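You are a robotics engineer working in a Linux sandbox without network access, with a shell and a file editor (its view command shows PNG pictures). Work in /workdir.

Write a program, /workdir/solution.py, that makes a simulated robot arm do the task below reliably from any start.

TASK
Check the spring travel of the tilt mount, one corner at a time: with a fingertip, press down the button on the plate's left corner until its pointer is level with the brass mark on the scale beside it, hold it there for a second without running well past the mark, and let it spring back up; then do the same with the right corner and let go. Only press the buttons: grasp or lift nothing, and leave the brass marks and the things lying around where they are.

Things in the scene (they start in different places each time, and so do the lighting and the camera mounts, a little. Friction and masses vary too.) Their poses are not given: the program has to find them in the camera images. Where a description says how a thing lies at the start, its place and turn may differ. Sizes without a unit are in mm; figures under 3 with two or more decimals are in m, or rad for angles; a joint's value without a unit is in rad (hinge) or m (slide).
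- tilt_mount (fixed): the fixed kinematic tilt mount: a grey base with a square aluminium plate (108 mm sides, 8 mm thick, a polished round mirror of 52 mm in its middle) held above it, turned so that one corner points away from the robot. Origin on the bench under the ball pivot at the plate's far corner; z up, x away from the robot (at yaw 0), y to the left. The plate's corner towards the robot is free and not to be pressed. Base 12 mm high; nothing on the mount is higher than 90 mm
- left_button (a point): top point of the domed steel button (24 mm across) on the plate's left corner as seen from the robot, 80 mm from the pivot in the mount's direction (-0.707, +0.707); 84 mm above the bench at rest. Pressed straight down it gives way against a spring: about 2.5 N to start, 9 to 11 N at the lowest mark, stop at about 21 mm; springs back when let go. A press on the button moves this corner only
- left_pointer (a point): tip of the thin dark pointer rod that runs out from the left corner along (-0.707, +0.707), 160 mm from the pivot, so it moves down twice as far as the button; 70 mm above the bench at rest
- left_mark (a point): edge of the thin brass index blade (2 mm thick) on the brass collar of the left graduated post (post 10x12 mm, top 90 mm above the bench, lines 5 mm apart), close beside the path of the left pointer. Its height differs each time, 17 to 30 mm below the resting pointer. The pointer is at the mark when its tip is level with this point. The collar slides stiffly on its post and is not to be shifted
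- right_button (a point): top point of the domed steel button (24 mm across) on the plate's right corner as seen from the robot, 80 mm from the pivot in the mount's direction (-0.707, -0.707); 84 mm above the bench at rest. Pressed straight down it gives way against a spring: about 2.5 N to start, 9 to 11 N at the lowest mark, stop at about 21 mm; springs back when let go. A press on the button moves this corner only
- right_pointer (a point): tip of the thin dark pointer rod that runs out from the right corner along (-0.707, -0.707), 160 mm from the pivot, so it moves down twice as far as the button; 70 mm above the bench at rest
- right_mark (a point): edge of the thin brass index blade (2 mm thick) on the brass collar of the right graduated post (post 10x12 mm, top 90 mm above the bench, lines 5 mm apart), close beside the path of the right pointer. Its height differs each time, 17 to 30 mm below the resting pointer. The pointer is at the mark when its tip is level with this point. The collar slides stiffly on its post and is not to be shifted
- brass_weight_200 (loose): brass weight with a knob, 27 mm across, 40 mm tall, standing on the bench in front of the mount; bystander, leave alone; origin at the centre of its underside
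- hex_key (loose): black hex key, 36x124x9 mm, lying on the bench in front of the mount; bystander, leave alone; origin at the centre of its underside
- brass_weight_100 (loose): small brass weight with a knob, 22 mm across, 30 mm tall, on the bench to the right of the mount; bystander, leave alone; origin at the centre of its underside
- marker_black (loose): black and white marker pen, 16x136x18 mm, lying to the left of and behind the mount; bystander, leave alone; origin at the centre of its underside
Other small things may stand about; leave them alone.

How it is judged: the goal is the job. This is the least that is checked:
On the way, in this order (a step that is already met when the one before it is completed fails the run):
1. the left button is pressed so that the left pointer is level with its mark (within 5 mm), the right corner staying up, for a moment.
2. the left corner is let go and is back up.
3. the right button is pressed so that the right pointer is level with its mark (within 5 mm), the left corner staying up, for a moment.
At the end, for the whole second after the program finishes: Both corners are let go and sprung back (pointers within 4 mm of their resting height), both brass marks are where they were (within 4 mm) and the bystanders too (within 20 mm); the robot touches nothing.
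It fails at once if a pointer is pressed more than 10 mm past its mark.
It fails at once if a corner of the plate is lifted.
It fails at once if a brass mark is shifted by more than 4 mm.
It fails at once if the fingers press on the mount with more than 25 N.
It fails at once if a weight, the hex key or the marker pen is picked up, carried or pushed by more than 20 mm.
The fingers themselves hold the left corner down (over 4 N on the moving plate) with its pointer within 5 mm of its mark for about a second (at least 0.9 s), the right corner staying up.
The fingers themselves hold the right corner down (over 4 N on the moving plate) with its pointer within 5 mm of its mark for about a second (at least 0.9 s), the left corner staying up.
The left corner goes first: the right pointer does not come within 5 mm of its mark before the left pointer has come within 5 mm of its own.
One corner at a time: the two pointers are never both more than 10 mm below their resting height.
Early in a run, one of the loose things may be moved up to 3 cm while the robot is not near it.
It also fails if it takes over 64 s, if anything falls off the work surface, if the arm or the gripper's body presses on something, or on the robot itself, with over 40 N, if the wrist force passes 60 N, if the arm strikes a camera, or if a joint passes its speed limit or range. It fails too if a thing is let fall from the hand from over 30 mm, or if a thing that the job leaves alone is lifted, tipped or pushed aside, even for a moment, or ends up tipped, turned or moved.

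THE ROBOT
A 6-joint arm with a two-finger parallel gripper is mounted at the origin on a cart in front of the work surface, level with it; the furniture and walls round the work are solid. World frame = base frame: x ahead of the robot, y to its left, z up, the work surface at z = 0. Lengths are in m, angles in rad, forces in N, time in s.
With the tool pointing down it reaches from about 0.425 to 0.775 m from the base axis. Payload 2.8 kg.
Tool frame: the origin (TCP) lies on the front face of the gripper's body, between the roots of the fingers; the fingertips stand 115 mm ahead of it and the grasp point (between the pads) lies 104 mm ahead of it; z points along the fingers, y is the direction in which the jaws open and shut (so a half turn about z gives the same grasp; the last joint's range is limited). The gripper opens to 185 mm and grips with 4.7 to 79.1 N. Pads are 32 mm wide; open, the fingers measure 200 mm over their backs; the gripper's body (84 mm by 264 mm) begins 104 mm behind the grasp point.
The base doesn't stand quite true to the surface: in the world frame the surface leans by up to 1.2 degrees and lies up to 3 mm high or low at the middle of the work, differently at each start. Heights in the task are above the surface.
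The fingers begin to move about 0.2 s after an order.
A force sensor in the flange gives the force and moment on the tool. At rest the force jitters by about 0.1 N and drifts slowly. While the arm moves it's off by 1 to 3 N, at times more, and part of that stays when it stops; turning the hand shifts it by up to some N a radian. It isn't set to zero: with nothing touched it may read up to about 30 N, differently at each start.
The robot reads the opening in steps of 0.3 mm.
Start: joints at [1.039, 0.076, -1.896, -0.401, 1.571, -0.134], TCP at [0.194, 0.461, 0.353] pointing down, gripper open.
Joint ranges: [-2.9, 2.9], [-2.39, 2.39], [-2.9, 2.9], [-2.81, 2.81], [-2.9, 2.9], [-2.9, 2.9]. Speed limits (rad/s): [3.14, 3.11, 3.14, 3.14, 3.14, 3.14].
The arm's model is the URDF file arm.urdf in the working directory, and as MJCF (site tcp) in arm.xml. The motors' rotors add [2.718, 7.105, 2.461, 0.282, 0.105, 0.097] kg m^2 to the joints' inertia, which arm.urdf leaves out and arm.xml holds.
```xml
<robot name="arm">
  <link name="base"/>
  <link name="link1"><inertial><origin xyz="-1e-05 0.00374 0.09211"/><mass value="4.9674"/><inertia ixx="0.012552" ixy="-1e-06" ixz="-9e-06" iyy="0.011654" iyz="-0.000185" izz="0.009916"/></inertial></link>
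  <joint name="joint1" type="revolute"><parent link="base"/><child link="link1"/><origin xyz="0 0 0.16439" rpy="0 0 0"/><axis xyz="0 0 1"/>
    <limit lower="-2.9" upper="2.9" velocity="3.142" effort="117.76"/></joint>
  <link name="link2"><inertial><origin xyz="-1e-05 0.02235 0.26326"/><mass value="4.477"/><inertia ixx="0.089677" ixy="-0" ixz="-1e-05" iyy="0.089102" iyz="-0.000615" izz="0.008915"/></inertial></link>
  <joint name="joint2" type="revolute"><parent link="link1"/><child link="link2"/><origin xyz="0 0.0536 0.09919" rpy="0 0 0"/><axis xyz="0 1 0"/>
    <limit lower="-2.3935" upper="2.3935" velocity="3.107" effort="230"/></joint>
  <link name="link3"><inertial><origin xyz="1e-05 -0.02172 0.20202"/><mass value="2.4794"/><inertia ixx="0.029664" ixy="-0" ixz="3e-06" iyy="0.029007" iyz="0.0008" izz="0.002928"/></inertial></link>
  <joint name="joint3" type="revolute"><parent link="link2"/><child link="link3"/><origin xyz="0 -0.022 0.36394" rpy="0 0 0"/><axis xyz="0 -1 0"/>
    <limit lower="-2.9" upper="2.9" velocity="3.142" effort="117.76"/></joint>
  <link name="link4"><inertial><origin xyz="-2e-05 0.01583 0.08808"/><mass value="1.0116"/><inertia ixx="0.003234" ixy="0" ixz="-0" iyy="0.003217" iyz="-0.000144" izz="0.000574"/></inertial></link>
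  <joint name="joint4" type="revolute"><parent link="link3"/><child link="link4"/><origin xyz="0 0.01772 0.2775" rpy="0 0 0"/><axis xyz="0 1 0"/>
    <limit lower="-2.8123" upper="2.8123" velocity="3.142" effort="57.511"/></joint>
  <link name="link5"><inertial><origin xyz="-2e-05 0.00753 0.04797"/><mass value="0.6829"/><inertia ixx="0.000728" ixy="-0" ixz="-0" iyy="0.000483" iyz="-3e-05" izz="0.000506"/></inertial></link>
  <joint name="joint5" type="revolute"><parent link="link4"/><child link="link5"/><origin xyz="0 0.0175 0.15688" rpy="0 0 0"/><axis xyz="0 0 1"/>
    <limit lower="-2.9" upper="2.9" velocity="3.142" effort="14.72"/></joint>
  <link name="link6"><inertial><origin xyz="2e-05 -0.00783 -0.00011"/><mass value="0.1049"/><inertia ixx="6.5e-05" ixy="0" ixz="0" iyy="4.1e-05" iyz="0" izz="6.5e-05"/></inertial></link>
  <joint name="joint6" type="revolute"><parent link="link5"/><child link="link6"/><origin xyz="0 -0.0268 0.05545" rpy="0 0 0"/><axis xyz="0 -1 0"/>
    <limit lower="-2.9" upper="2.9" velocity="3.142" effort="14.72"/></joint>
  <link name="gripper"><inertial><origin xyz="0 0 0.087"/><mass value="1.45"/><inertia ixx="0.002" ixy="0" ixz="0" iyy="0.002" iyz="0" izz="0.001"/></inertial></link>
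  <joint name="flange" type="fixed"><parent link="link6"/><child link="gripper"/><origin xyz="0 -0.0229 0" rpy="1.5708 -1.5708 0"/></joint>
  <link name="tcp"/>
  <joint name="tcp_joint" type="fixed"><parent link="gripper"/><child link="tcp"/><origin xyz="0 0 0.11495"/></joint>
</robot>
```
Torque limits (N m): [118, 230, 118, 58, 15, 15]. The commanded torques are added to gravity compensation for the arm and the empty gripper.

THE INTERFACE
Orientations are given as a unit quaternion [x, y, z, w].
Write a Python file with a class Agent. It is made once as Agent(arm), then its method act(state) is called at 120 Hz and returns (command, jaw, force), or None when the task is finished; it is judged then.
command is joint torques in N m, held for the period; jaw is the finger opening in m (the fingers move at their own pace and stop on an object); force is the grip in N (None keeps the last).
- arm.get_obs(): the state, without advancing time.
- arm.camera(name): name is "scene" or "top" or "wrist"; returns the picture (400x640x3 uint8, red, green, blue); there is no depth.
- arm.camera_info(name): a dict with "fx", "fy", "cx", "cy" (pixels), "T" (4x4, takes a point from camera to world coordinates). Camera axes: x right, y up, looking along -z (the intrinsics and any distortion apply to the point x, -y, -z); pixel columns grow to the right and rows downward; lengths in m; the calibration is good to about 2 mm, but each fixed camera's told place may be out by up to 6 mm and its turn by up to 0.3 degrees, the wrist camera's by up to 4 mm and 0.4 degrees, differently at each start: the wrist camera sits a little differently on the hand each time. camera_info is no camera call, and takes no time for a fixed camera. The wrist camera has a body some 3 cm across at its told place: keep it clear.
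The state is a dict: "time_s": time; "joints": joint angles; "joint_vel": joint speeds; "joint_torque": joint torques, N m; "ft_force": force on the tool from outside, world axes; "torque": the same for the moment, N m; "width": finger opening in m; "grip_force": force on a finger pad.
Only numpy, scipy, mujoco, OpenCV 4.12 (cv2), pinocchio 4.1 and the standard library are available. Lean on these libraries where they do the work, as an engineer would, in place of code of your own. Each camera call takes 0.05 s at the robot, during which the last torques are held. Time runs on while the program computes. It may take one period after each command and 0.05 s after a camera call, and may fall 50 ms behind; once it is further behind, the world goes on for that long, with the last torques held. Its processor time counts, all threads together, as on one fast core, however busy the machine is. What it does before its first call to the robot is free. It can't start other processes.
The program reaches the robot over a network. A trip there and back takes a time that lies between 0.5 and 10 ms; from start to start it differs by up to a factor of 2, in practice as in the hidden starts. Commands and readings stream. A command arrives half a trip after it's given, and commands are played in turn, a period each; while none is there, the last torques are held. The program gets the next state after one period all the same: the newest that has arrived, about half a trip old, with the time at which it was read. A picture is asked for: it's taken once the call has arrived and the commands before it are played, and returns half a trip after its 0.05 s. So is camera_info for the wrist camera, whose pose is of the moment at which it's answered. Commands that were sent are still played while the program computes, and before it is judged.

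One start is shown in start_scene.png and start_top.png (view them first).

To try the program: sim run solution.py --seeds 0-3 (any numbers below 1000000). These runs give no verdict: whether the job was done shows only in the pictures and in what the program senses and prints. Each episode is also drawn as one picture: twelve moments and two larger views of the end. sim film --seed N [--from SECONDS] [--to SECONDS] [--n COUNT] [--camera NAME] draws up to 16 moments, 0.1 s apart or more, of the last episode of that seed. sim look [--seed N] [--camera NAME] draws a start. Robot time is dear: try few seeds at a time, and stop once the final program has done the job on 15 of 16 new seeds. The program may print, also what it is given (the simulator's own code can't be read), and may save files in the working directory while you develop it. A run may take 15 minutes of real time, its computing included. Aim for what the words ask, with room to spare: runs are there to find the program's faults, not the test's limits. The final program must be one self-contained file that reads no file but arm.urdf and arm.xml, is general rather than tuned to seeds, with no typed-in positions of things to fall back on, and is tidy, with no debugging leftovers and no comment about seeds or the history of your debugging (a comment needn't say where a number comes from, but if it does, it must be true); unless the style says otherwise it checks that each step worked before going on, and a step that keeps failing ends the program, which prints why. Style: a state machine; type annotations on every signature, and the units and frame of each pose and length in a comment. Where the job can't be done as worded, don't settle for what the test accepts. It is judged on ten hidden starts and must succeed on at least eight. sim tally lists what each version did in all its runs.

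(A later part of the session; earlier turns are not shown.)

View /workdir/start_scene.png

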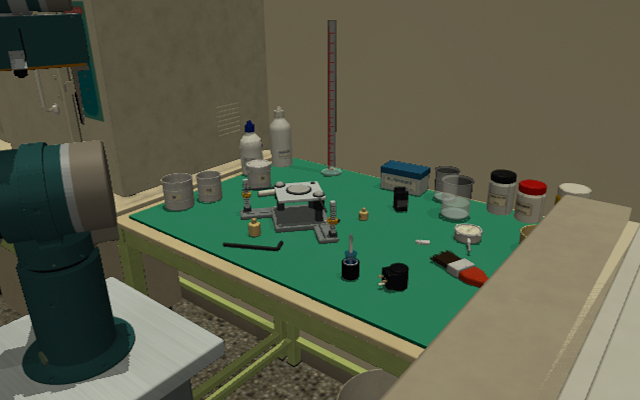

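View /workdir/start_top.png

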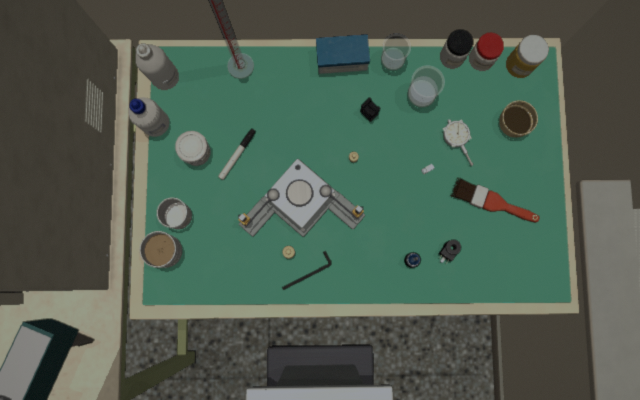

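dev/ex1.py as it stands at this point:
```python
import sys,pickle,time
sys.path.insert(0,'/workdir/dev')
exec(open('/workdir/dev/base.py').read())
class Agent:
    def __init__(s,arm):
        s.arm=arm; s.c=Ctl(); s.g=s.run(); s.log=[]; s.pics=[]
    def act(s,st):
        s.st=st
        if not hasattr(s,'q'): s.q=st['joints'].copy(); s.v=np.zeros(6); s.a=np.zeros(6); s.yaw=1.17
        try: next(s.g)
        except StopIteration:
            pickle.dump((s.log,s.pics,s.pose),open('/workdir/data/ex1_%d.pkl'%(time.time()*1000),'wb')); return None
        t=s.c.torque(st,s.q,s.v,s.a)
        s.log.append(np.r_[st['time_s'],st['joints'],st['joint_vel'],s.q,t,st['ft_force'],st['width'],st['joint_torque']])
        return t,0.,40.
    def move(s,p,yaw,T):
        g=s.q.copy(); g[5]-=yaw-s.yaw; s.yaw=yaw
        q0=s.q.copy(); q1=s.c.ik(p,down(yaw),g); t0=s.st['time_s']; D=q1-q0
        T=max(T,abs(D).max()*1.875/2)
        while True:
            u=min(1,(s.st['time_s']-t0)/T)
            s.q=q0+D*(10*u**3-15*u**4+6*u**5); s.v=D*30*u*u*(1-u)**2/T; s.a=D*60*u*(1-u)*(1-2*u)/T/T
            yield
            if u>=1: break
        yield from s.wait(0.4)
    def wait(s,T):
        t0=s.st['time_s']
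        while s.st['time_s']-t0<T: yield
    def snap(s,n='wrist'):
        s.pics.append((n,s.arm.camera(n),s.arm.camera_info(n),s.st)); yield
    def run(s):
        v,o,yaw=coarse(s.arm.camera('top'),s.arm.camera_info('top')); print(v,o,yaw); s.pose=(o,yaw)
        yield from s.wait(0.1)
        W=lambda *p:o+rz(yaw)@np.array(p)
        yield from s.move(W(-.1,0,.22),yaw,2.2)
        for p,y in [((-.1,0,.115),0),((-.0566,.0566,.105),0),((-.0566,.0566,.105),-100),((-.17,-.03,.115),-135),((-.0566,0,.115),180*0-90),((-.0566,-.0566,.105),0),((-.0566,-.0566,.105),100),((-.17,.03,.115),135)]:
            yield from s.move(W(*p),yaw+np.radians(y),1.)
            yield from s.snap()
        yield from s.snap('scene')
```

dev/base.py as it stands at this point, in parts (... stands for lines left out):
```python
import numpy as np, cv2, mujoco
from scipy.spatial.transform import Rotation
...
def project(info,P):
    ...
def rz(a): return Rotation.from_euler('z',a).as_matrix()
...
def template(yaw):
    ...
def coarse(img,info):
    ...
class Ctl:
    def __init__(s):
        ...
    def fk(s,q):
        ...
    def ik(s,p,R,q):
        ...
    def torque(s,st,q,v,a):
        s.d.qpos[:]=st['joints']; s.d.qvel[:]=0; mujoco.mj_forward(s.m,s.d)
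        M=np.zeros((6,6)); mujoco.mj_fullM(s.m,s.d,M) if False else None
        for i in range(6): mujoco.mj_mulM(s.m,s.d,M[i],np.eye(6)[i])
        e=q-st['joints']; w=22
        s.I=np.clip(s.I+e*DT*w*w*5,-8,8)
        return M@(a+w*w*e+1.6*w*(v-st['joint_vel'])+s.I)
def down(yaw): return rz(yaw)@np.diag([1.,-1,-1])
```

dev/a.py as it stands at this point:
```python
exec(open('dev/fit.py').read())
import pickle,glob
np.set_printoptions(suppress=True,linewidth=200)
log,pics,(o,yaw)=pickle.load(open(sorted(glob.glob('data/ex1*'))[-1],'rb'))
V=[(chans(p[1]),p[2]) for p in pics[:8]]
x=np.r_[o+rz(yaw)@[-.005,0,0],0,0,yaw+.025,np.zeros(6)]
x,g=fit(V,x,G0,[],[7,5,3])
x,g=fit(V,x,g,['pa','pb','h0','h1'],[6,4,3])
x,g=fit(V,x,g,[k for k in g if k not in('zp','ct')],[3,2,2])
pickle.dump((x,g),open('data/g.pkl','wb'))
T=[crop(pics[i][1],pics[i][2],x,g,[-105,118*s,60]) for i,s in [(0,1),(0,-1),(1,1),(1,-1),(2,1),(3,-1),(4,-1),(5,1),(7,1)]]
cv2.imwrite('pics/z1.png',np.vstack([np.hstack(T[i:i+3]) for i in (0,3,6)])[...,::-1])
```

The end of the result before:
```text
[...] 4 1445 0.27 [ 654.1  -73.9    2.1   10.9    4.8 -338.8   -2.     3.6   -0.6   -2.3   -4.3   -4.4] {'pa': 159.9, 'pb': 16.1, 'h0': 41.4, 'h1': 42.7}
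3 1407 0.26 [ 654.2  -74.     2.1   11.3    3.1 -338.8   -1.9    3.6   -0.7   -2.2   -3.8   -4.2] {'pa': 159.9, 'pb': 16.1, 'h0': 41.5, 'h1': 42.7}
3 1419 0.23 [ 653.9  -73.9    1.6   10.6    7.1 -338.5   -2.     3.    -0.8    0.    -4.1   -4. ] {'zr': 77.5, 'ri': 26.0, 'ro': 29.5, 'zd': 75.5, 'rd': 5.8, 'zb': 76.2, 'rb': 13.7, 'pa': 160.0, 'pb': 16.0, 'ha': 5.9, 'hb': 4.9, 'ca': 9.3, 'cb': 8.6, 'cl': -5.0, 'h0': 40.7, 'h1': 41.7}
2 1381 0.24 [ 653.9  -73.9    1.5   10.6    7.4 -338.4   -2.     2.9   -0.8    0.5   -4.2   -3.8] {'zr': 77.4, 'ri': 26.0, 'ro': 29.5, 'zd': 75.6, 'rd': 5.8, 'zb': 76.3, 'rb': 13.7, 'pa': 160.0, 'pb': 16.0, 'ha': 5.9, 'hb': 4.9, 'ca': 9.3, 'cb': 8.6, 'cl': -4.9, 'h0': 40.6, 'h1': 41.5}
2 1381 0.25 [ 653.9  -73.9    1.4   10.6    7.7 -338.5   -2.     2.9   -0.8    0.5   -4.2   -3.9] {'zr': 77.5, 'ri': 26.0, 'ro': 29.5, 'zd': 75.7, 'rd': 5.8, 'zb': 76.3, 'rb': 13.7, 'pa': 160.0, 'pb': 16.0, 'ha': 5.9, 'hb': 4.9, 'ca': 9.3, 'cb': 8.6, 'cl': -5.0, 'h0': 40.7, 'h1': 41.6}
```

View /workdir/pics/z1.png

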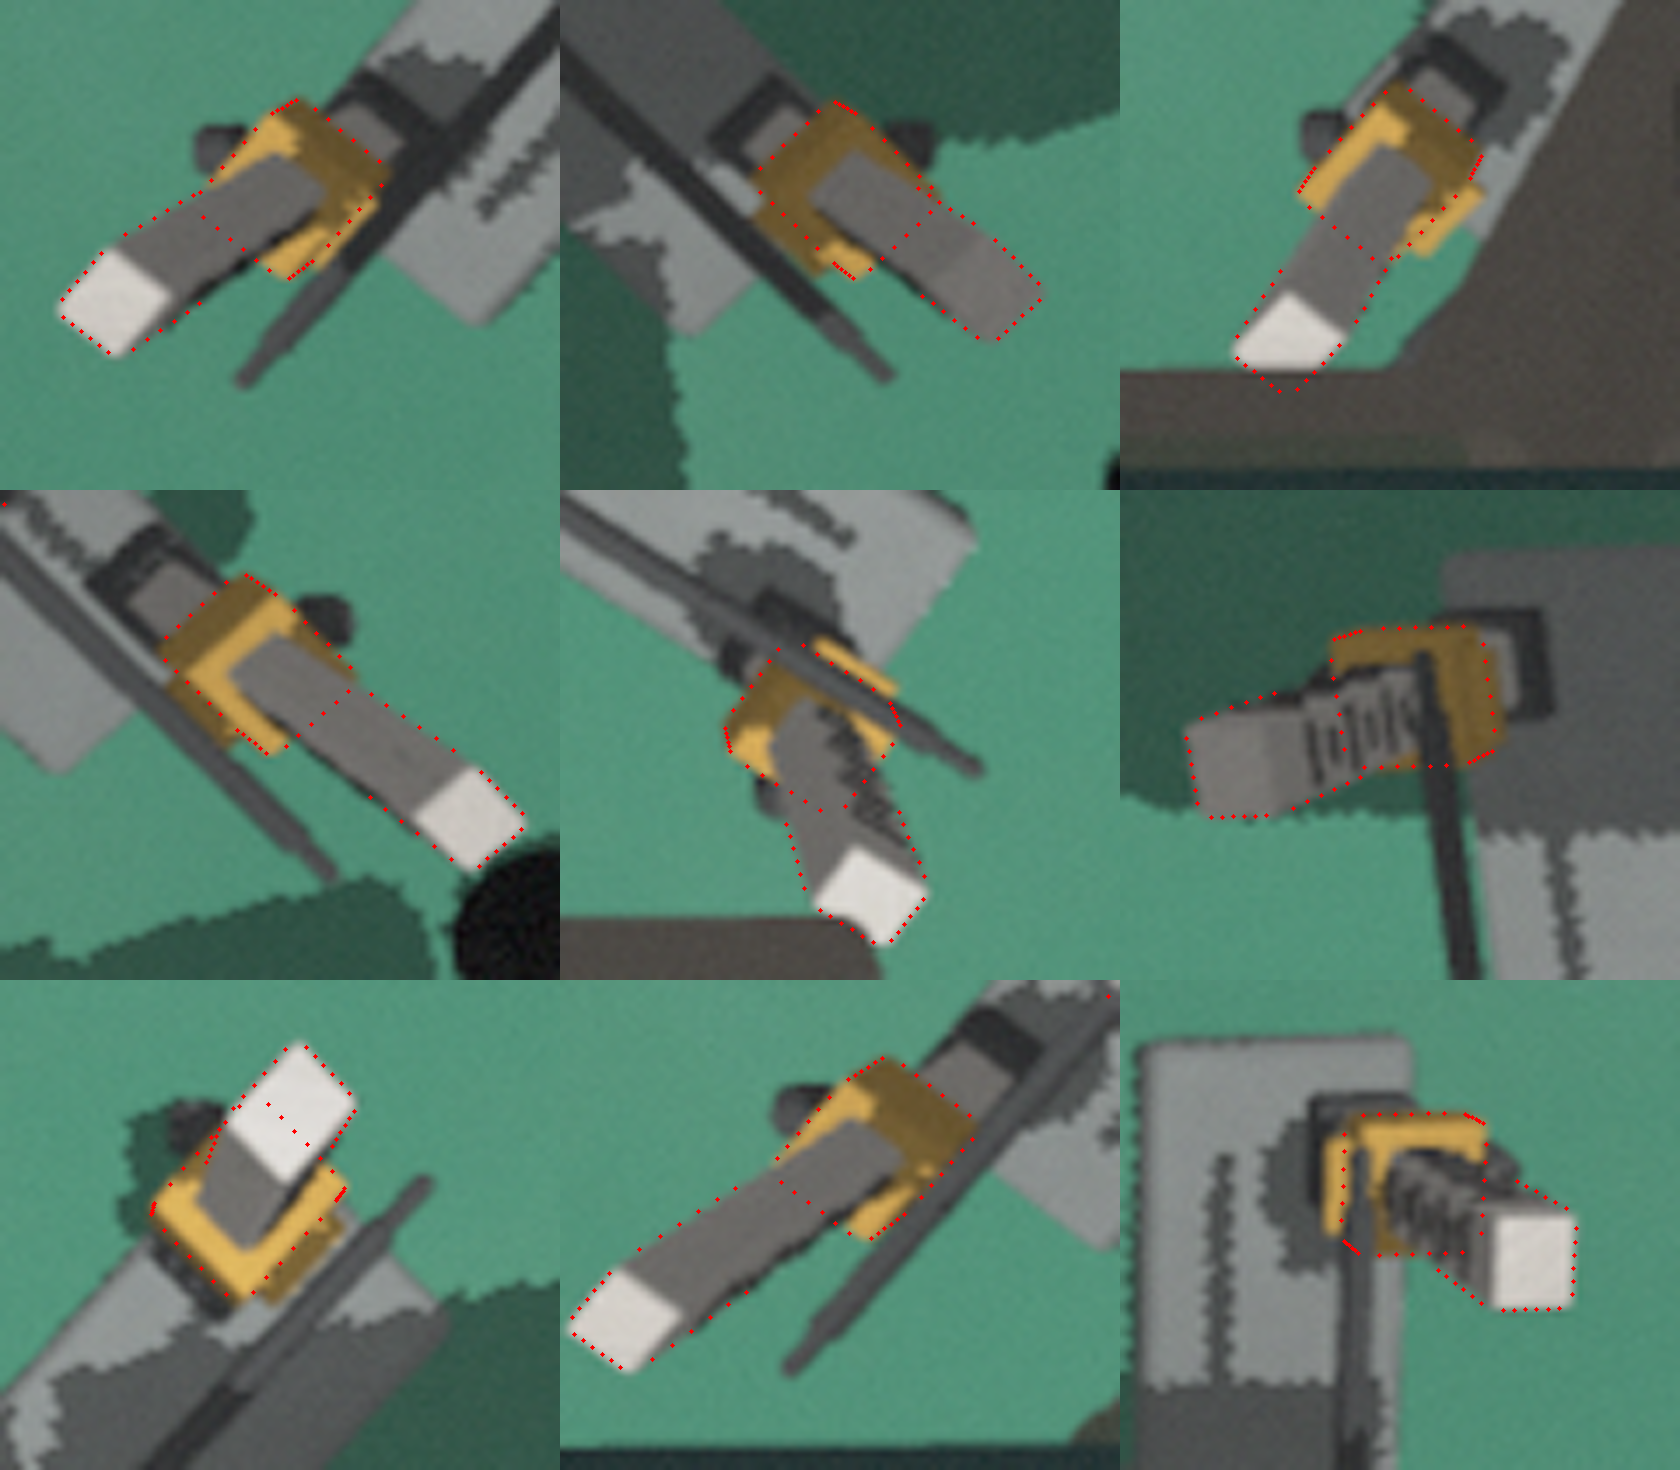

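```bash
cd /workdir; python - <<'E'
s=open('dev/base.py').read()
s=s.replace("s.I=np.clip(s.I+e*DT*w*w*5,-8,8)\n        return M@(a+w*w*e+1.6*w*(v-st['joint_vel'])+s.I)",
"s.I=np.clip(s.I+e*DT*w*w*6,-8,8)\n        return M@(a+w*w*e+1.6*w*(v-st['joint_vel'])+s.I)+0.75*np.array([4.5,10,6,2.6,.7,.7])*np.tanh((v+5*e)/0.008)")
open('dev/base.py','w').write(s)
s=open('dev/ex1.py').read()
s=s.replace('ex1_','ex2_').replace("def move(s,p,yaw,T):","def move(s,p,yaw,T,tilt=0):").replace("s.c.ik(p,down(yaw),g)","s.c.ik(p,down(yaw)@Rotation.from_euler('y',-tilt).as_matrix(),g)")
s=s[:s.index("    def run(s)")]+'''
    def line(s,dz,speed):
        p,R,_=s.c.fk(s.q); t0=s.st['time_s']; T=abs(dz)/speed
        while True:
            u=min(1,(s.st['time_s']-t0)/T)
            s.q=s.c.ik(p+[0,0,dz*u],R,s.q); s.v=np.linalg.solve(s.c.fk(s.q)[2],[0,0,dz/T*(u<1),0,0,0]); s.a*=0
            yield
            if u>=1: break
    def run(s):
        o=np.array([.6539,-.0739,.0014]); yaw=-.3385; s.pose=(o,yaw)
        W=lambda *p:o+rz(yaw)@np.array(p)
        yield from s.move(W(-.1,0,.22),yaw,2.2)
        yield from s.move(W(-.12,.13,.125),yaw+np.radians(-90),1.5,np.radians(55))
        yield from s.snap()
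        yield from s.move(W(-.12,.17,.125),yaw+np.radians(-90),1.,np.radians(55))
        yield from s.snap()
        yield from s.move(W(-.0566,.0566,.13),yaw+np.radians(-110),1.5)
        yield from s.snap()
        yield from s.move(W(-.0566,.0566,.096),yaw+np.radians(-110),.8)
        yield from s.snap()
        yield from s.line(-.018,.008)
        yield from s.wait(.4)
        yield from s.snap()
        yield from s.line(-.007,.008)
        yield from s.wait(.6)
        yield from s.snap()
        yield from s.snap('scene')
        yield from s.line(.03,.02)
        yield from s.wait(.3)
        yield from s.snap()
'''
open('dev/ex2.py','w').write(s)
E
sim run dev/ex2.py --seeds 0
cat > dev/a.py <<'E'
exec(open('dev/fit.py').read())
import pickle,glob
np.set_printoptions(suppress=True,linewidth=200,precision=2)
log,pics,(o,yaw)=pickle.load(open(sorted(glob.glob('data/ex2*'))[-1],'rb'))
x,g=pickle.load(open('data/g.pkl','rb'))
T=[crop(pics[i][1],pics[i][2],x,g,[-105,118,60],w=90,h=90,Z=6) for i in (0,1,2,3,4,5)]
cv2.imwrite('pics/z1.png',np.vstack([np.hstack(T[i:i+3]) for i in (0,3)])[...,::-1])
cv2.imwrite('pics/z2.png',np.vstack([np.hstack([pics[i][1] for i in r]) for r in ((0,1),(5,6))])[...,::-1])
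c=Ctl()
for r in log[::8]:
    if r[0]>9:print('%.2f'%r[0],(c.fk(r[1:7])[0]-c.fk(r[13:19])[0])*1000,'%.2f'%(c.fk(r[1:7])[0][2]*1000),r[25:28],r[19:25])
E
python dev/a.py
```

View /workdir/pics/z1.png

View /workdir/pics/z2.png

```text
seed 0: ran (16.91 s)
  peaks (forces smoothed over 0.04 s; joint_speed as a share of its limit): {'wrist_N': 27.39, 'joint_speed': 0.67}
seed 0 drawn, picture: /workdir/pics/film_8_0.png
1 run
9.07 [ 0.18 -0.2   0.16] 97.56 [ -0.47  -4.91 -11.13] [ 2.47  4.28 -2.59  0.31  0.77 -0.54]
9.13 [ 0.18 -0.2   0.16] 97.56 [ -0.55  -4.69 -10.88] [ 2.31  4.43 -2.34  0.36  0.78 -0.56]
9.20 [ 0.18 -0.2   0.16] 97.56 [ -0.52  -4.8  -11.06] [ 2.29  3.95 -2.47  0.4   0.79 -0.58]
9.27 [ 0.18 -0.2   0.16] 97.56 [ -0.18  -4.74 -10.79] [ 2.35  3.93 -2.42  0.44  0.81 -0.6 ]
9.40 [ 0.15 -0.2   0.31] 97.38 [-0.31 -4.99 -9.65] [ 2.31 11.77 -7.94 -2.65  0.83 -0.62]
9.47 [-0.44 -0.13 -0.36] 96.17 [ -0.52  -5.33 -11.17] [ 2.56  9.27 -6.08 -3.3   0.85 -0.63]
9.53 [-0.45 -0.13 -0.41] 95.59 [ -0.01  -5.11 -11.35] [ 2.49 10.15 -6.49 -2.69  0.87 -0.66]
9.60 [-0.14 -0.16 -0.16] 95.31 [ -0.17  -5.14 -10.43] [ 2.48 10.47 -6.37 -2.7   0.89 -0.67]
9.67 [ 0.   -0.18 -0.03] 94.91 [ -0.86  -5.38 -10.63] [ 2.45  9.98 -6.11 -2.75  0.9  -0.69]
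9.73 [ 0.03 -0.18  0.  ] 94.40 [ -0.59  -4.98 -11.2 ] [ 2.46  9.82 -6.54 -2.7   0.91 -0.71]
9.80 [ 0.03 -0.18  0.03] 93.89 [ -0.5   -4.84 -11.02] [ 2.29 10.75 -6.35 -2.71  0.93 -0.73]
9.87 [ 0.01 -0.18  0.  ] 93.33 [ -0.68  -5.1  -11.24] [ 2.5  10.25 -6.58 -2.71  0.95 -0.75]
9.93 [0.04 0.05 0.03] 92.83 [ -0.92  -4.77 -10.85] [ 2.37 10.25 -6.4  -2.71  0.65 -0.77]
10.00 [0.03 0.04 0.03] 92.30 [ -0.37  -5.15 -10.66] [ 2.5  10.58 -6.38 -2.72  0.66 -0.78]
10.07 [-0.01  0.05  0.  ] 91.73 [ -0.59  -5.08 -10.79] [ 2.6   9.93 -6.14 -2.76  0.64 -0.81]
10.13 [0.01 0.05 0.02] 91.22 [ -0.08  -4.92 -11.05] [ 2.53 10.88 -6.45 -2.68  0.65 -0.83]
10.20 [-0.    0.04 -0.01] 90.65 [ -0.58  -4.87 -10.76] [ 2.51  9.81 -6.28 -2.79  0.64 -0.85]
10.27 [ 0.    0.05 -0.02] 90.11 [ -0.6   -4.73 -11.18] [ 2.55  9.71 -6.43 -2.75  0.63 -0.5 ]
10.33 [0.02 0.05 0.02] 89.62 [ -0.19  -4.92 -11.04] [ 2.05 10.43 -6.51 -2.7   0.61 -0.5 ]
10.40 [ 0.01  0.05 -0.01] 89.05 [ -0.63  -4.69 -10.77] [ 2.39  9.45 -6.41 -2.76  0.63 -0.5 ]
10.47 [-0.    0.05 -0.02] 88.51 [ -0.06  -4.41 -10.62] [ 2.35 10.45 -6.71 -2.67  0.62 -0.5 ]
10.53 [-0.    0.04 -0.01] 87.99 [ -0.25  -4.72 -10.82] [ 2.24 10.86 -6.41 -2.71  0.62 -0.5 ]
10.60 [ 0.    0.05 -0.  ] 87.47 [  0.    -4.75 -10.36] [ 2.5  10.57 -6.58 -2.67  0.62 -0.5 ]
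10.67 [-0.01  0.05 -0.01] 86.92 [ -0.03  -4.9  -10.27] [ 2.35  9.76 -6.09 -2.75  0.6  -0.5 ]
10.73 [0.03 0.04 0.03] 86.43 [ -0.5   -4.95 -10.89] [ 2.31 10.74 -6.66 -2.68  0.61 -0.5 ]
10.80 [0.13 0.06 0.13] 85.99 [-1.58 -4.18 -8.83] [ 2.52 11.62 -6.91 -2.45  0.58 -0.49]
10.87 [0.26 0.08 0.32] 85.65 [-2.28 -3.09 -7.21] [ 2.04 12.43 -7.01 -2.45  0.52 -0.5 ]
10.93 [0.24 0.2  0.29] 85.09 [-1.93 -3.55 -7.47] [ 2.16 11.77 -6.94 -2.5   0.37 -0.5 ]
11.00 [0.19 0.23 0.22] 84.49 [-1.99 -2.47 -7.41] [ 1.88 12.42 -7.12 -2.45  0.32 -0.5 ]
11.07 [0.16 0.26 0.17] 83.90 [-2.2  -1.79 -6.95] [ 1.89 12.41 -7.12 -2.41  0.28 -0.5 ]
11.13 [0.16 0.33 0.15] 83.35 [-2.56 -2.88 -6.77] [ 1.62 12.51 -6.97 -2.37  0.17 -0.5 ]
11.20 [0.14 0.34 0.13] 82.80 [-2.92 -1.75 -6.44] [ 1.67 12.57 -7.3  -2.34  0.14 -0.49]
11.27 [0.11 0.37 0.09] 82.22 [-3.   -1.4  -5.95] [ 1.24 12.39 -6.94 -2.4   0.1  -0.5 ]
11.33 [0.16 0.37 0.12] 81.72 [-3.37 -1.49 -6.05] [ 1.22 12.95 -7.38 -2.32  0.07 -0.5 ]
11.40 [0.13 0.37 0.1 ] 81.17 [-3.09 -1.59 -5.51] [ 1.08 12.63 -7.37 -2.32  0.04 -0.49]
11.47 [0.16 0.37 0.12] 80.65 [-3.38 -1.26 -5.79] [ 0.79 12.79 -7.41 -2.29 -0.02 -0.49]
11.53 [0.14 0.46 0.08] 80.08 [-3.13 -1.45 -4.88] [ 1.1  12.76 -7.27 -2.26 -0.12 -0.49]
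11.60 [0.14 0.49 0.09] 79.56 [-3.51 -0.76 -4.78] [ 0.81 13.56 -7.4  -2.22 -0.17 -0.49]
11.67 [0.15 0.5  0.02] 79.42 [-3.21 -0.9  -3.59] [ 0.79  4.43 -3.69  0.25 -0.21 -0.49]
11.73 [ 0.12  0.5  -0.01] 79.39 [-2.68 -0.59 -4.41] [ 0.31  4.58 -3.67  0.25 -0.27 -0.49]
11.80 [ 0.11  0.49 -0.03] 79.37 [-2.73 -0.6  -4.52] [ 0.3   3.69 -3.67  0.27 -0.31 -0.5 ]
11.87 [ 0.11  0.49 -0.03] 79.37 [-3.4  -1.   -4.67] [ 0.55  3.26 -3.66  0.27 -0.33 -0.49]
11.93 [ 0.11  0.49 -0.04] 79.36 [-2.86 -0.79 -4.91] [ 0.32  3.4  -3.53  0.3  -0.39 -0.5 ]
12.00 [ 0.11  0.49 -0.04] 79.36 [-2.97 -0.6  -4.78] [ 0.17  2.7  -3.62  0.31 -0.44 -0.49]
12.13 [0.1  0.5  0.22] 79.29 [-2.89 -0.7  -4.66] [ 0.02 14.99 -8.71 -2.38 -0.47 -0.49]
12.20 [-0.02  0.51  0.16] 78.70 [-2.57 -0.7  -4.34] [-0.13 13.5  -7.52 -2.07 -0.53 -0.49]
12.27 [0.06 0.52 0.13] 78.13 [-3.63 -0.39 -4.5 ] [-0.63 12.83 -7.4  -2.19 -0.59 -0.49]
12.33 [0.08 0.52 0.11] 77.57 [-3.18  0.59 -3.44] [-0.85 13.69 -7.72 -2.14 -0.64 -0.49]
12.40 [0.08 0.55 0.07] 77.00 [-4.16  0.93 -3.72] [-0.85 13.44 -7.16 -2.23 -0.69 -0.49]
12.47 [0.11 0.55 0.11] 76.51 [-3.96  1.35 -3.21] [-0.73 14.17 -7.84 -2.1  -0.73 -0.49]
12.53 [0.07 0.56 0.05] 75.91 [-3.67  1.67 -2.98] [-1.28 14.1  -7.37 -2.15 -0.78 -0.48]
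12.60 [0.1  0.56 0.07] 75.40 [-3.24  1.15 -2.74] [-1.33 13.93 -7.57 -2.1  -0.83 -0.49]
12.67 [0.1  0.57 0.06] 74.86 [-4.33  1.14 -2.86] [-1.4  13.95 -7.5  -2.16 -0.88 -0.49]
12.73 [0.09 0.58 0.04] 74.31 [-4.41  1.65 -2.61] [-1.98 14.07 -7.79 -2.09 -0.95 -0.49]
12.80 [0.08 0.58 0.04] 73.77 [-4.17  2.29 -2.25] [-1.91 14.28 -7.5  -2.11 -0.99 -0.49]
12.87 [0.09 0.59 0.07] 73.27 [-4.35  2.01 -2.03] [-2.3  14.17 -7.41 -2.16 -1.05 -0.49]
12.93 [0.1  0.6  0.07] 72.74 [-4.47  2.36 -2.01] [-2.03 14.21 -7.62 -2.1  -1.09 -0.48]
13.00 [ 0.03  0.6  -0.11] 72.29 [-4.69  1.76 -3.19] [-2.3   5.3  -3.93  0.1  -1.14 -0.49]
13.07 [ 0.07  0.6  -0.07] 72.33 [-3.88  2.19 -2.15] [-2.69  5.27 -4.05  0.17 -1.2  -0.48]
13.13 [ 0.09  0.61 -0.05] 72.35 [-4.3   2.32 -1.46] [-2.76  5.27 -3.98  0.21 -1.25 -0.48]
13.20 [ 0.09  0.6  -0.05] 72.35 [-4.06  2.29 -1.54] [-2.98  5.02 -4.15  0.25 -1.3  -0.48]
13.27 [ 0.08  0.61 -0.06] 72.34 [-4.22  2.22 -1.89] [-3.21  4.85 -3.58  0.2  -1.35 -0.48]
13.33 [ 0.08  0.61 -0.06] 72.34 [-4.39  2.21 -2.07] [-3.57  4.13 -3.87  0.22 -1.41 -0.48]
13.40 [ 0.08  0.6  -0.06] 72.34 [-4.39  2.1  -1.87] [-3.44  4.3  -3.81  0.23 -1.45 -0.48]
13.47 [ 0.08  0.61 -0.06] 72.34 [-4.19  2.37 -2.15] [-3.69  3.67 -3.91  0.19 -1.5  -0.48]
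13.53 [ 0.08  0.61 -0.06] 72.34 [-4.07  2.15 -2.05] [-3.93  3.11 -3.74  0.22 -1.55 -0.48]
13.72 [ 0.08  0.6  -0.06] 72.34 [-4.46  2.12 -1.9 ] [ -3.98 -15.99   3.03   2.08  -1.6   -0.48]
13.78 [ 0.41  0.51 -0.3 ] 73.43 [-4.37  0.74 -1.6 ] [-3.99 -5.93  4.03  3.27 -1.64 -0.48]
13.85 [0.69 0.44 0.15] 75.21 [-4.86 -0.35 -3.41] [-4.24 -5.93  7.26  3.34 -1.65 -0.49]
13.92 [0.59 0.39 0.2 ] 76.60 [-4.21 -2.14 -4.51] [-4.03 -6.07  5.38  3.5  -1.63 -0.48]
13.98 [0.49 0.25 0.23] 77.96 [-3.43 -1.97 -4.18] [-4.19 -6.53  4.96  3.36 -1.5  -0.48]
14.05 [0.4  0.11 0.21] 79.28 [-2.73 -1.84 -5.59] [-4.37 -6.92  4.95  3.39 -1.32 -0.48]
14.12 [ 0.35 -0.03  0.18] 80.58 [-1.26 -3.45 -5.94] [-4.08 -7.31  4.71  3.53 -1.05 -0.48]
14.18 [ 0.29 -0.11  0.15] 81.88 [-0.62 -4.13 -6.82] [-3.84 -7.5   4.57  3.64 -0.99 -0.46]
14.25 [ 0.22 -0.28  0.1 ] 83.16 [-0.09 -5.01 -7.72] [-3.87 -8.16  4.64  3.63 -0.81 -0.48]
14.32 [ 0.19 -0.47  0.09] 84.49 [ 0.22 -5.12 -8.24] [-3.63 -9.09  4.65  3.63 -0.6  -0.48]
14.38 [ 0.12 -0.61  0.04] 85.77 [ 1.13 -6.72 -9.59] [-3.62 -9.01  4.52  3.76 -0.36 -0.47]
14.45 [-0.58 -0.54 -0.54] 86.53 [ -0.56  -5.19 -11.65] [ -3.81 -11.85   7.07   2.55  -0.41  -0.48]
14.52 [-1.18 -0.47 -1.01] 87.39 [ -0.64  -4.56 -11.53] [ -3.48 -11.12   6.89   2.58  -0.34  -0.48]
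14.58 [-1.   -0.49 -0.8 ] 88.93 [ -0.19  -4.5  -12.31] [-3.66 -9.61  6.26  2.77 -0.29 -0.47]
14.65 [-0.63 -0.53 -0.48] 90.59 [ -0.68  -5.08 -11.51] [ -3.62 -10.21   6.33   2.83  -0.23  -0.48]
14.72 [-0.35 -0.56 -0.27] 92.13 [ -0.5   -5.2  -11.44] [ -3.66 -10.41   6.57   2.77  -0.19  -0.47]
14.78 [-0.15 -0.59 -0.09] 93.64 [ -0.57  -4.64 -11.23] [ -3.65 -10.07   6.34   2.8   -0.13  -0.47]
14.85 [-0.07 -0.59  0.  ] 95.07 [ -0.69  -5.05 -11.54] [ -3.39 -10.72   6.4    2.78  -0.07  -0.48]
14.92 [-0.06 -0.59  0.01] 96.41 [ -0.24  -5.37 -11.88] [ -3.4  -10.74   6.66   2.74  -0.01  -0.48]
14.98 [-0.05 -0.59  0.02] 97.75 [ -0.91  -4.59 -11.91] [ -3.4  -10.28   6.72   2.74   0.05  -0.47]
15.05 [-0.05 -0.59  0.01] 99.08 [ -0.65  -5.19 -11.07] [ -3.18 -10.86   6.52   2.76   0.1   -0.47]
15.12 [-0.05 -0.6   0.03] 100.43 [ -0.64  -4.78 -11.4 ] [ -3.25 -10.29   6.57   2.77   0.16  -0.47]
15.18 [-0.06 -0.6   0.01] 101.74 [ -0.76  -4.43 -11.37] [ -3.25 -10.66   6.59   2.71   0.21  -0.47]
15.25 [ 0.06 -0.6   0.47] 102.87 [ 0.81 -4.56 -8.12] [-3.38  3.61 -0.21  0.12  0.27 -0.47]
15.32 [-0.01 -0.6   0.38] 102.78 [ -0.03  -5.14 -10.12] [-3.25  4.44 -0.08  0.01  0.33 -0.47]
15.38 [-0.06 -0.6   0.31] 102.71 [ -0.71  -5.15 -11.28] [-3.06  4.25  0.26 -0.12  0.4  -0.47]
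15.45 [-0.08 -0.59  0.28] 102.68 [ -0.31  -4.55 -11.39] [-3.42  5.48  0.12 -0.15  0.43 -0.47]
15.52 [-0.08 -0.59  0.29] 102.69 [ -1.01  -5.21 -11.51] [-3.04  6.79 -0.16 -0.14  0.5  -0.47]
```

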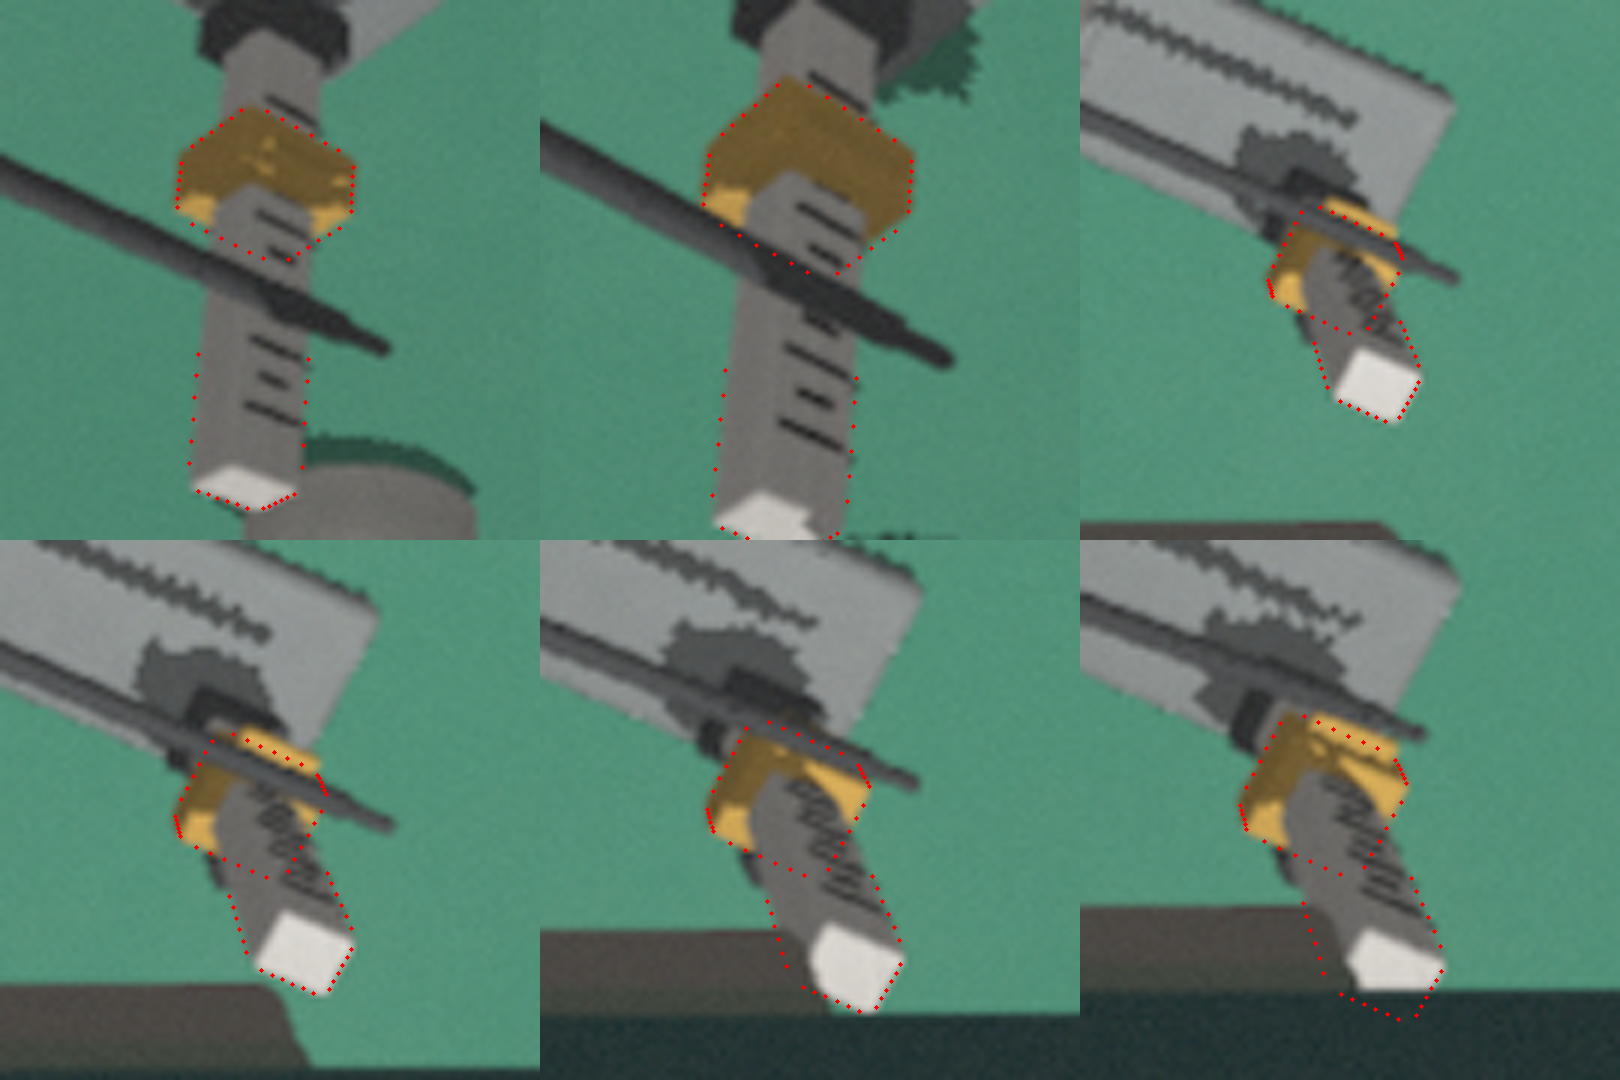

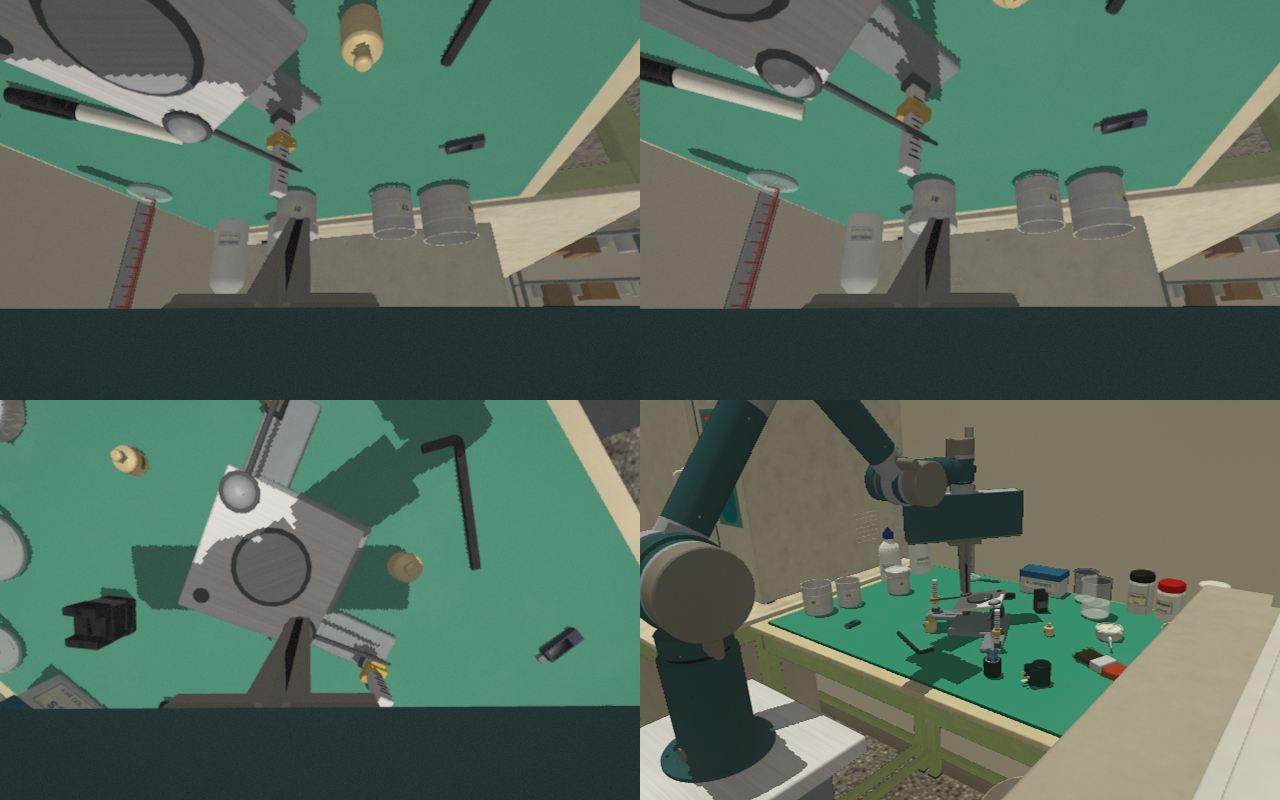

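```bash
cd /workdir; cat > dev/a.py <<'E'
exec(open('dev/fit.py').read())
import pickle,glob
np.set_printoptions(suppress=True,linewidth=200,precision=2)
log,pics,(o,yaw)=pickle.load(open(sorted(glob.glob('data/ex2*'))[-1],'rb'))
c=Ctl()
for r in log[::10]:
    if 2.4<r[0]<9:print('%.2f'%r[0],(c.fk(r[1:7])[0]-o)@rz(yaw)*1000,(c.fk(r[1:7])[0]-c.fk(r[13:19])[0])*1000,r[25:28])
E
python dev/a.py
```

View /workdir/pics/film_8_0.png

```text
2.42 [-100.44   -0.19  219.77] [-0.47 -0.04 -0.23] [  8.01   0.34 -12.37]
2.50 [-100.21   -0.16  219.93] [-0.25 -0.08 -0.07] [  8.2    0.31 -11.59]
2.58 [-100.19   -0.15  219.96] [-0.23 -0.08 -0.04] [  8.69   0.45 -11.48]
2.67 [-100.14   -0.14  219.94] [-0.21 -0.14  0.03] [  7.64   0.43 -11.76]
2.75 [-98.32   0.36 219.57] [ 1.29 -1.18  1.07] [  8.38   0.47 -10.82]
2.83 [-97.94   3.27 215.42] [ 1.43 -1.36  1.25] [ 8.69  0.16 -9.9 ]
2.92 [-98.56   9.03 206.83] [ 0.58 -1.05  0.64] [  9.57  -0.75 -10.44]
3.00 [-99.09  17.76 194.84] [-0.11 -0.71  0.11] [ 7.26 -3.63 -9.67]
3.08 [-99.44  29.1  180.56] [-0.41 -0.58 -0.12] [ 9.11  0.07 -9.55]
3.17 [-100.07   42.6   165.27] [-0.51 -0.48 -0.23] [  6.79  -2.49 -12.4 ]
3.25 [-101.18   57.38  150.59] [-0.45 -0.39 -0.27] [  7.74  -3.66 -11.21]
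3.33 [-102.89   72.37  138.04] [-0.31 -0.34 -0.24] [  7.54  -4.5  -13.82]
3.42 [-105.2    86.63  128.64] [-0.16 -0.23 -0.14] [  4.39  -4.36 -12.52]
3.50 [-107.92   99.27  122.8 ] [-0.01 -0.08  0.01] [  6.32  -3.22 -15.71]
3.58 [-110.81  109.69  120.24] [0.11 0.06 0.19] [  4.48  -4.34 -15.09]
3.67 [-113.56  117.64  120.16] [0.2  0.13 0.39] [  3.22  -3.83 -16.12]
3.75 [-115.96  123.3   121.54] [0.25 0.2  0.59] [  3.18  -3.32 -16.57]
3.83 [-117.83  126.99  123.32] [0.26 0.26 0.71] [  3.21  -3.59 -15.64]
3.92 [-119.03  129.08  124.75] [0.28 0.23 0.76] [  2.73  -2.85 -17.2 ]
4.00 [-119.65  130.04  125.52] [0.27 0.23 0.75] [  1.74  -2.37 -16.41]
4.08 [-119.9   130.33  125.6 ] [0.21 0.29 0.6 ] [  2.34  -2.48 -16.66]
4.17 [-119.87  130.34  125.64] [0.23 0.27 0.64] [  2.39  -2.66 -15.95]
4.25 [-119.88  130.33  125.61] [0.22 0.28 0.61] [  2.65  -2.43 -16.07]
4.33 [-119.87  130.33  125.63] [0.23 0.27 0.63] [  2.55  -2.58 -16.03]
4.42 [-119.88  130.33  125.62] [0.23 0.27 0.62] [  2.82  -2.29 -16.02]
4.50 [-119.88  130.33  125.62] [0.23 0.27 0.62] [  2.83  -2.53 -15.99]
4.65 [-119.88  130.33  125.62] [0.21 0.23 0.62] [  2.83  -2.27 -16.15]
4.73 [-120.04  130.39  125.11] [-0.22 -0.3   0.12] [  2.9   -3.73 -15.42]
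4.82 [-120.5   132.29  124.28] [-0.87 -0.23 -0.68] [  2.18  -3.22 -16.59]
4.90 [-120.08  136.24  124.5 ] [-0.6   0.05 -0.41] [  2.75  -3.21 -15.93]
4.98 [-119.55  141.47  124.86] [-0.25  0.19 -0.01] [  3.07  -3.   -15.74]
5.07 [-119.25  147.53  125.08] [-0.07  0.27  0.24] [  2.68  -3.61 -16.8 ]
5.15 [-119.21  153.84  125.21] [0.01 0.34 0.36] [  1.06  -3.32 -16.86]
5.23 [-119.34  159.7   125.31] [0.06 0.33 0.43] [  2.89  -3.46 -15.78]
5.32 [-119.57  164.58  125.44] [0.09 0.33 0.51] [  2.81  -2.71 -16.86]
5.40 [-119.84  168.01  125.5 ] [0.09 0.36 0.53] [  2.18  -1.83 -16.61]
5.48 [-120.03  169.63  125.24] [-0.02  0.18  0.25] [  2.46  -2.82 -15.85]
5.57 [-120.1   170.08  125.24] [-0.06  0.13  0.24] [  2.38  -3.22 -15.97]
5.65 [-120.1   170.09  125.23] [-0.07  0.12  0.23] [  2.27  -2.7  -15.77]
5.73 [-120.1   170.08  125.24] [-0.06  0.11  0.24] [  2.7   -3.05 -15.44]
5.82 [-120.1   170.08  125.24] [-0.06  0.11  0.24] [  2.91  -2.73 -15.95]
5.90 [-120.1   170.08  125.23] [-0.07  0.11  0.23] [  2.54  -2.92 -15.89]
5.98 [-120.1   170.08  125.24] [-0.07  0.11  0.24] [  2.25  -3.01 -15.98]
6.13 [-120.01  169.98  125.13] [-0.03  0.01  0.18] [  1.72  -2.52 -16.05]
6.22 [-118.37  169.06  124.13] [ 0.91 -0.98 -0.02] [  2.35  -3.9  -15.24]
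6.30 [-117.15  168.45  121.81] [ 0.97 -0.62  0.1 ] [  1.33  -3.11 -15.46]
6.38 [-115.23  166.73  117.6 ] [ 0.59 -0.2   0.31] [  1.74  -2.97 -15.53]
6.47 [-111.99  163.54  111.64] [0.3  0.11 0.48] [  0.63  -3.3  -15.36]
6.55 [-107.5   158.53  104.63] [0.15 0.35 0.54] [ -0.02  -4.16 -15.81]
6.63 [-101.92  151.32   97.76] [0.13 0.41 0.5 ] [  1.04  -3.31 -15.16]
6.72 [-97.76 147.02  94.63] [-0.12  5.93  2.7 ] [ -0.98   2.74 -11.61]
6.80 [-96.11 145.57  94.14] [-1.44 16.89  4.91] [ -4.72  26.07 -20.5 ]
6.88 [-87.24 137.17  98.07] [ 2.19 20.15  8.29] [ 1.71  5.98 -6.09]
6.97 [-73.75 106.61  97.14] [3.28 1.38 3.55] [  0.47  -6.63 -13.25]
7.05 [-67.69  90.04 102.05] [ 2.43 -2.38  2.07] [  0.43  -5.78 -11.64]
7.13 [-64.18  78.56 108.85] [ 1.19 -2.02  1.05] [ -0.83  -4.04 -10.93]
7.22 [-61.41  69.59 116.1 ] [ 0.34 -1.3   0.43] [ -0.63  -3.7  -11.9 ]
7.30 [-59.24  62.93 122.47] [-0.12 -0.86  0.14] [ -0.35  -4.75 -11.55]
7.38 [-57.78  58.65 126.9 ] [-0.34 -0.65 -0.04] [ -0.26  -4.53 -10.85]
7.47 [-57.    56.56 129.27] [-0.37 -0.55 -0.05] [ -0.43  -4.51 -11.15]
7.55 [-56.72  56.01 129.85] [-0.31 -0.53 -0.13] [ -0.01  -4.58 -11.04]
7.63 [-56.74  56.02 129.84] [-0.32 -0.5  -0.16] [ -0.15  -4.39 -11.37]
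7.72 [-56.73  56.03 129.85] [-0.32 -0.49 -0.15] [  0.2   -4.3  -11.38]
7.80 [-56.74  56.03 129.85] [-0.32 -0.49 -0.15] [  0.14  -4.16 -11.53]
7.88 [-56.74  56.03 129.84] [-0.32 -0.49 -0.16] [ -0.21  -4.89 -11.43]
7.97 [-56.74  56.02 129.85] [-0.32 -0.5  -0.15] [ -0.22  -4.44 -11.62]
8.12 [-56.74  56.03 129.84] [-0.32 -0.49 -0.11] [ -0.26  -4.25 -11.46]
8.20 [-56.83  56.01 129.44] [-0.45 -0.48  0.46] [ -0.59  -4.37 -10.66]
8.28 [-56.92  55.98 126.31] [-0.67 -0.46  0.25] [ -0.37  -4.64 -10.78]
8.37 [-56.69  56.05 121.16] [-0.56 -0.46  0.02] [ -0.87  -5.83 -10.85]
8.45 [-56.42  56.1  114.83] [-0.37 -0.49 -0.06] [ -1.17  -4.72 -10.21]
8.53 [-56.3   56.13 108.26] [-0.23 -0.5  -0.07] [ -0.51  -4.08 -11.49]
8.62 [-56.29  56.13 102.52] [-0.1  -0.53 -0.03] [ -0.49  -6.05 -11.66]
8.70 [-56.31  56.12  98.51] [ 0.01 -0.54  0.05] [ -0.43  -5.18 -11.  ]
8.78 [-56.4   56.46  96.51] [ 0.13 -0.19  0.09] [  0.21  -4.65 -11.4 ]
8.87 [-56.36  56.47  96.17] [ 0.18 -0.2   0.17] [ -0.52  -4.65 -11.05]
8.95 [-56.37  56.47  96.16] [ 0.18 -0.2   0.16] [ -0.83  -4.63 -10.76]
```

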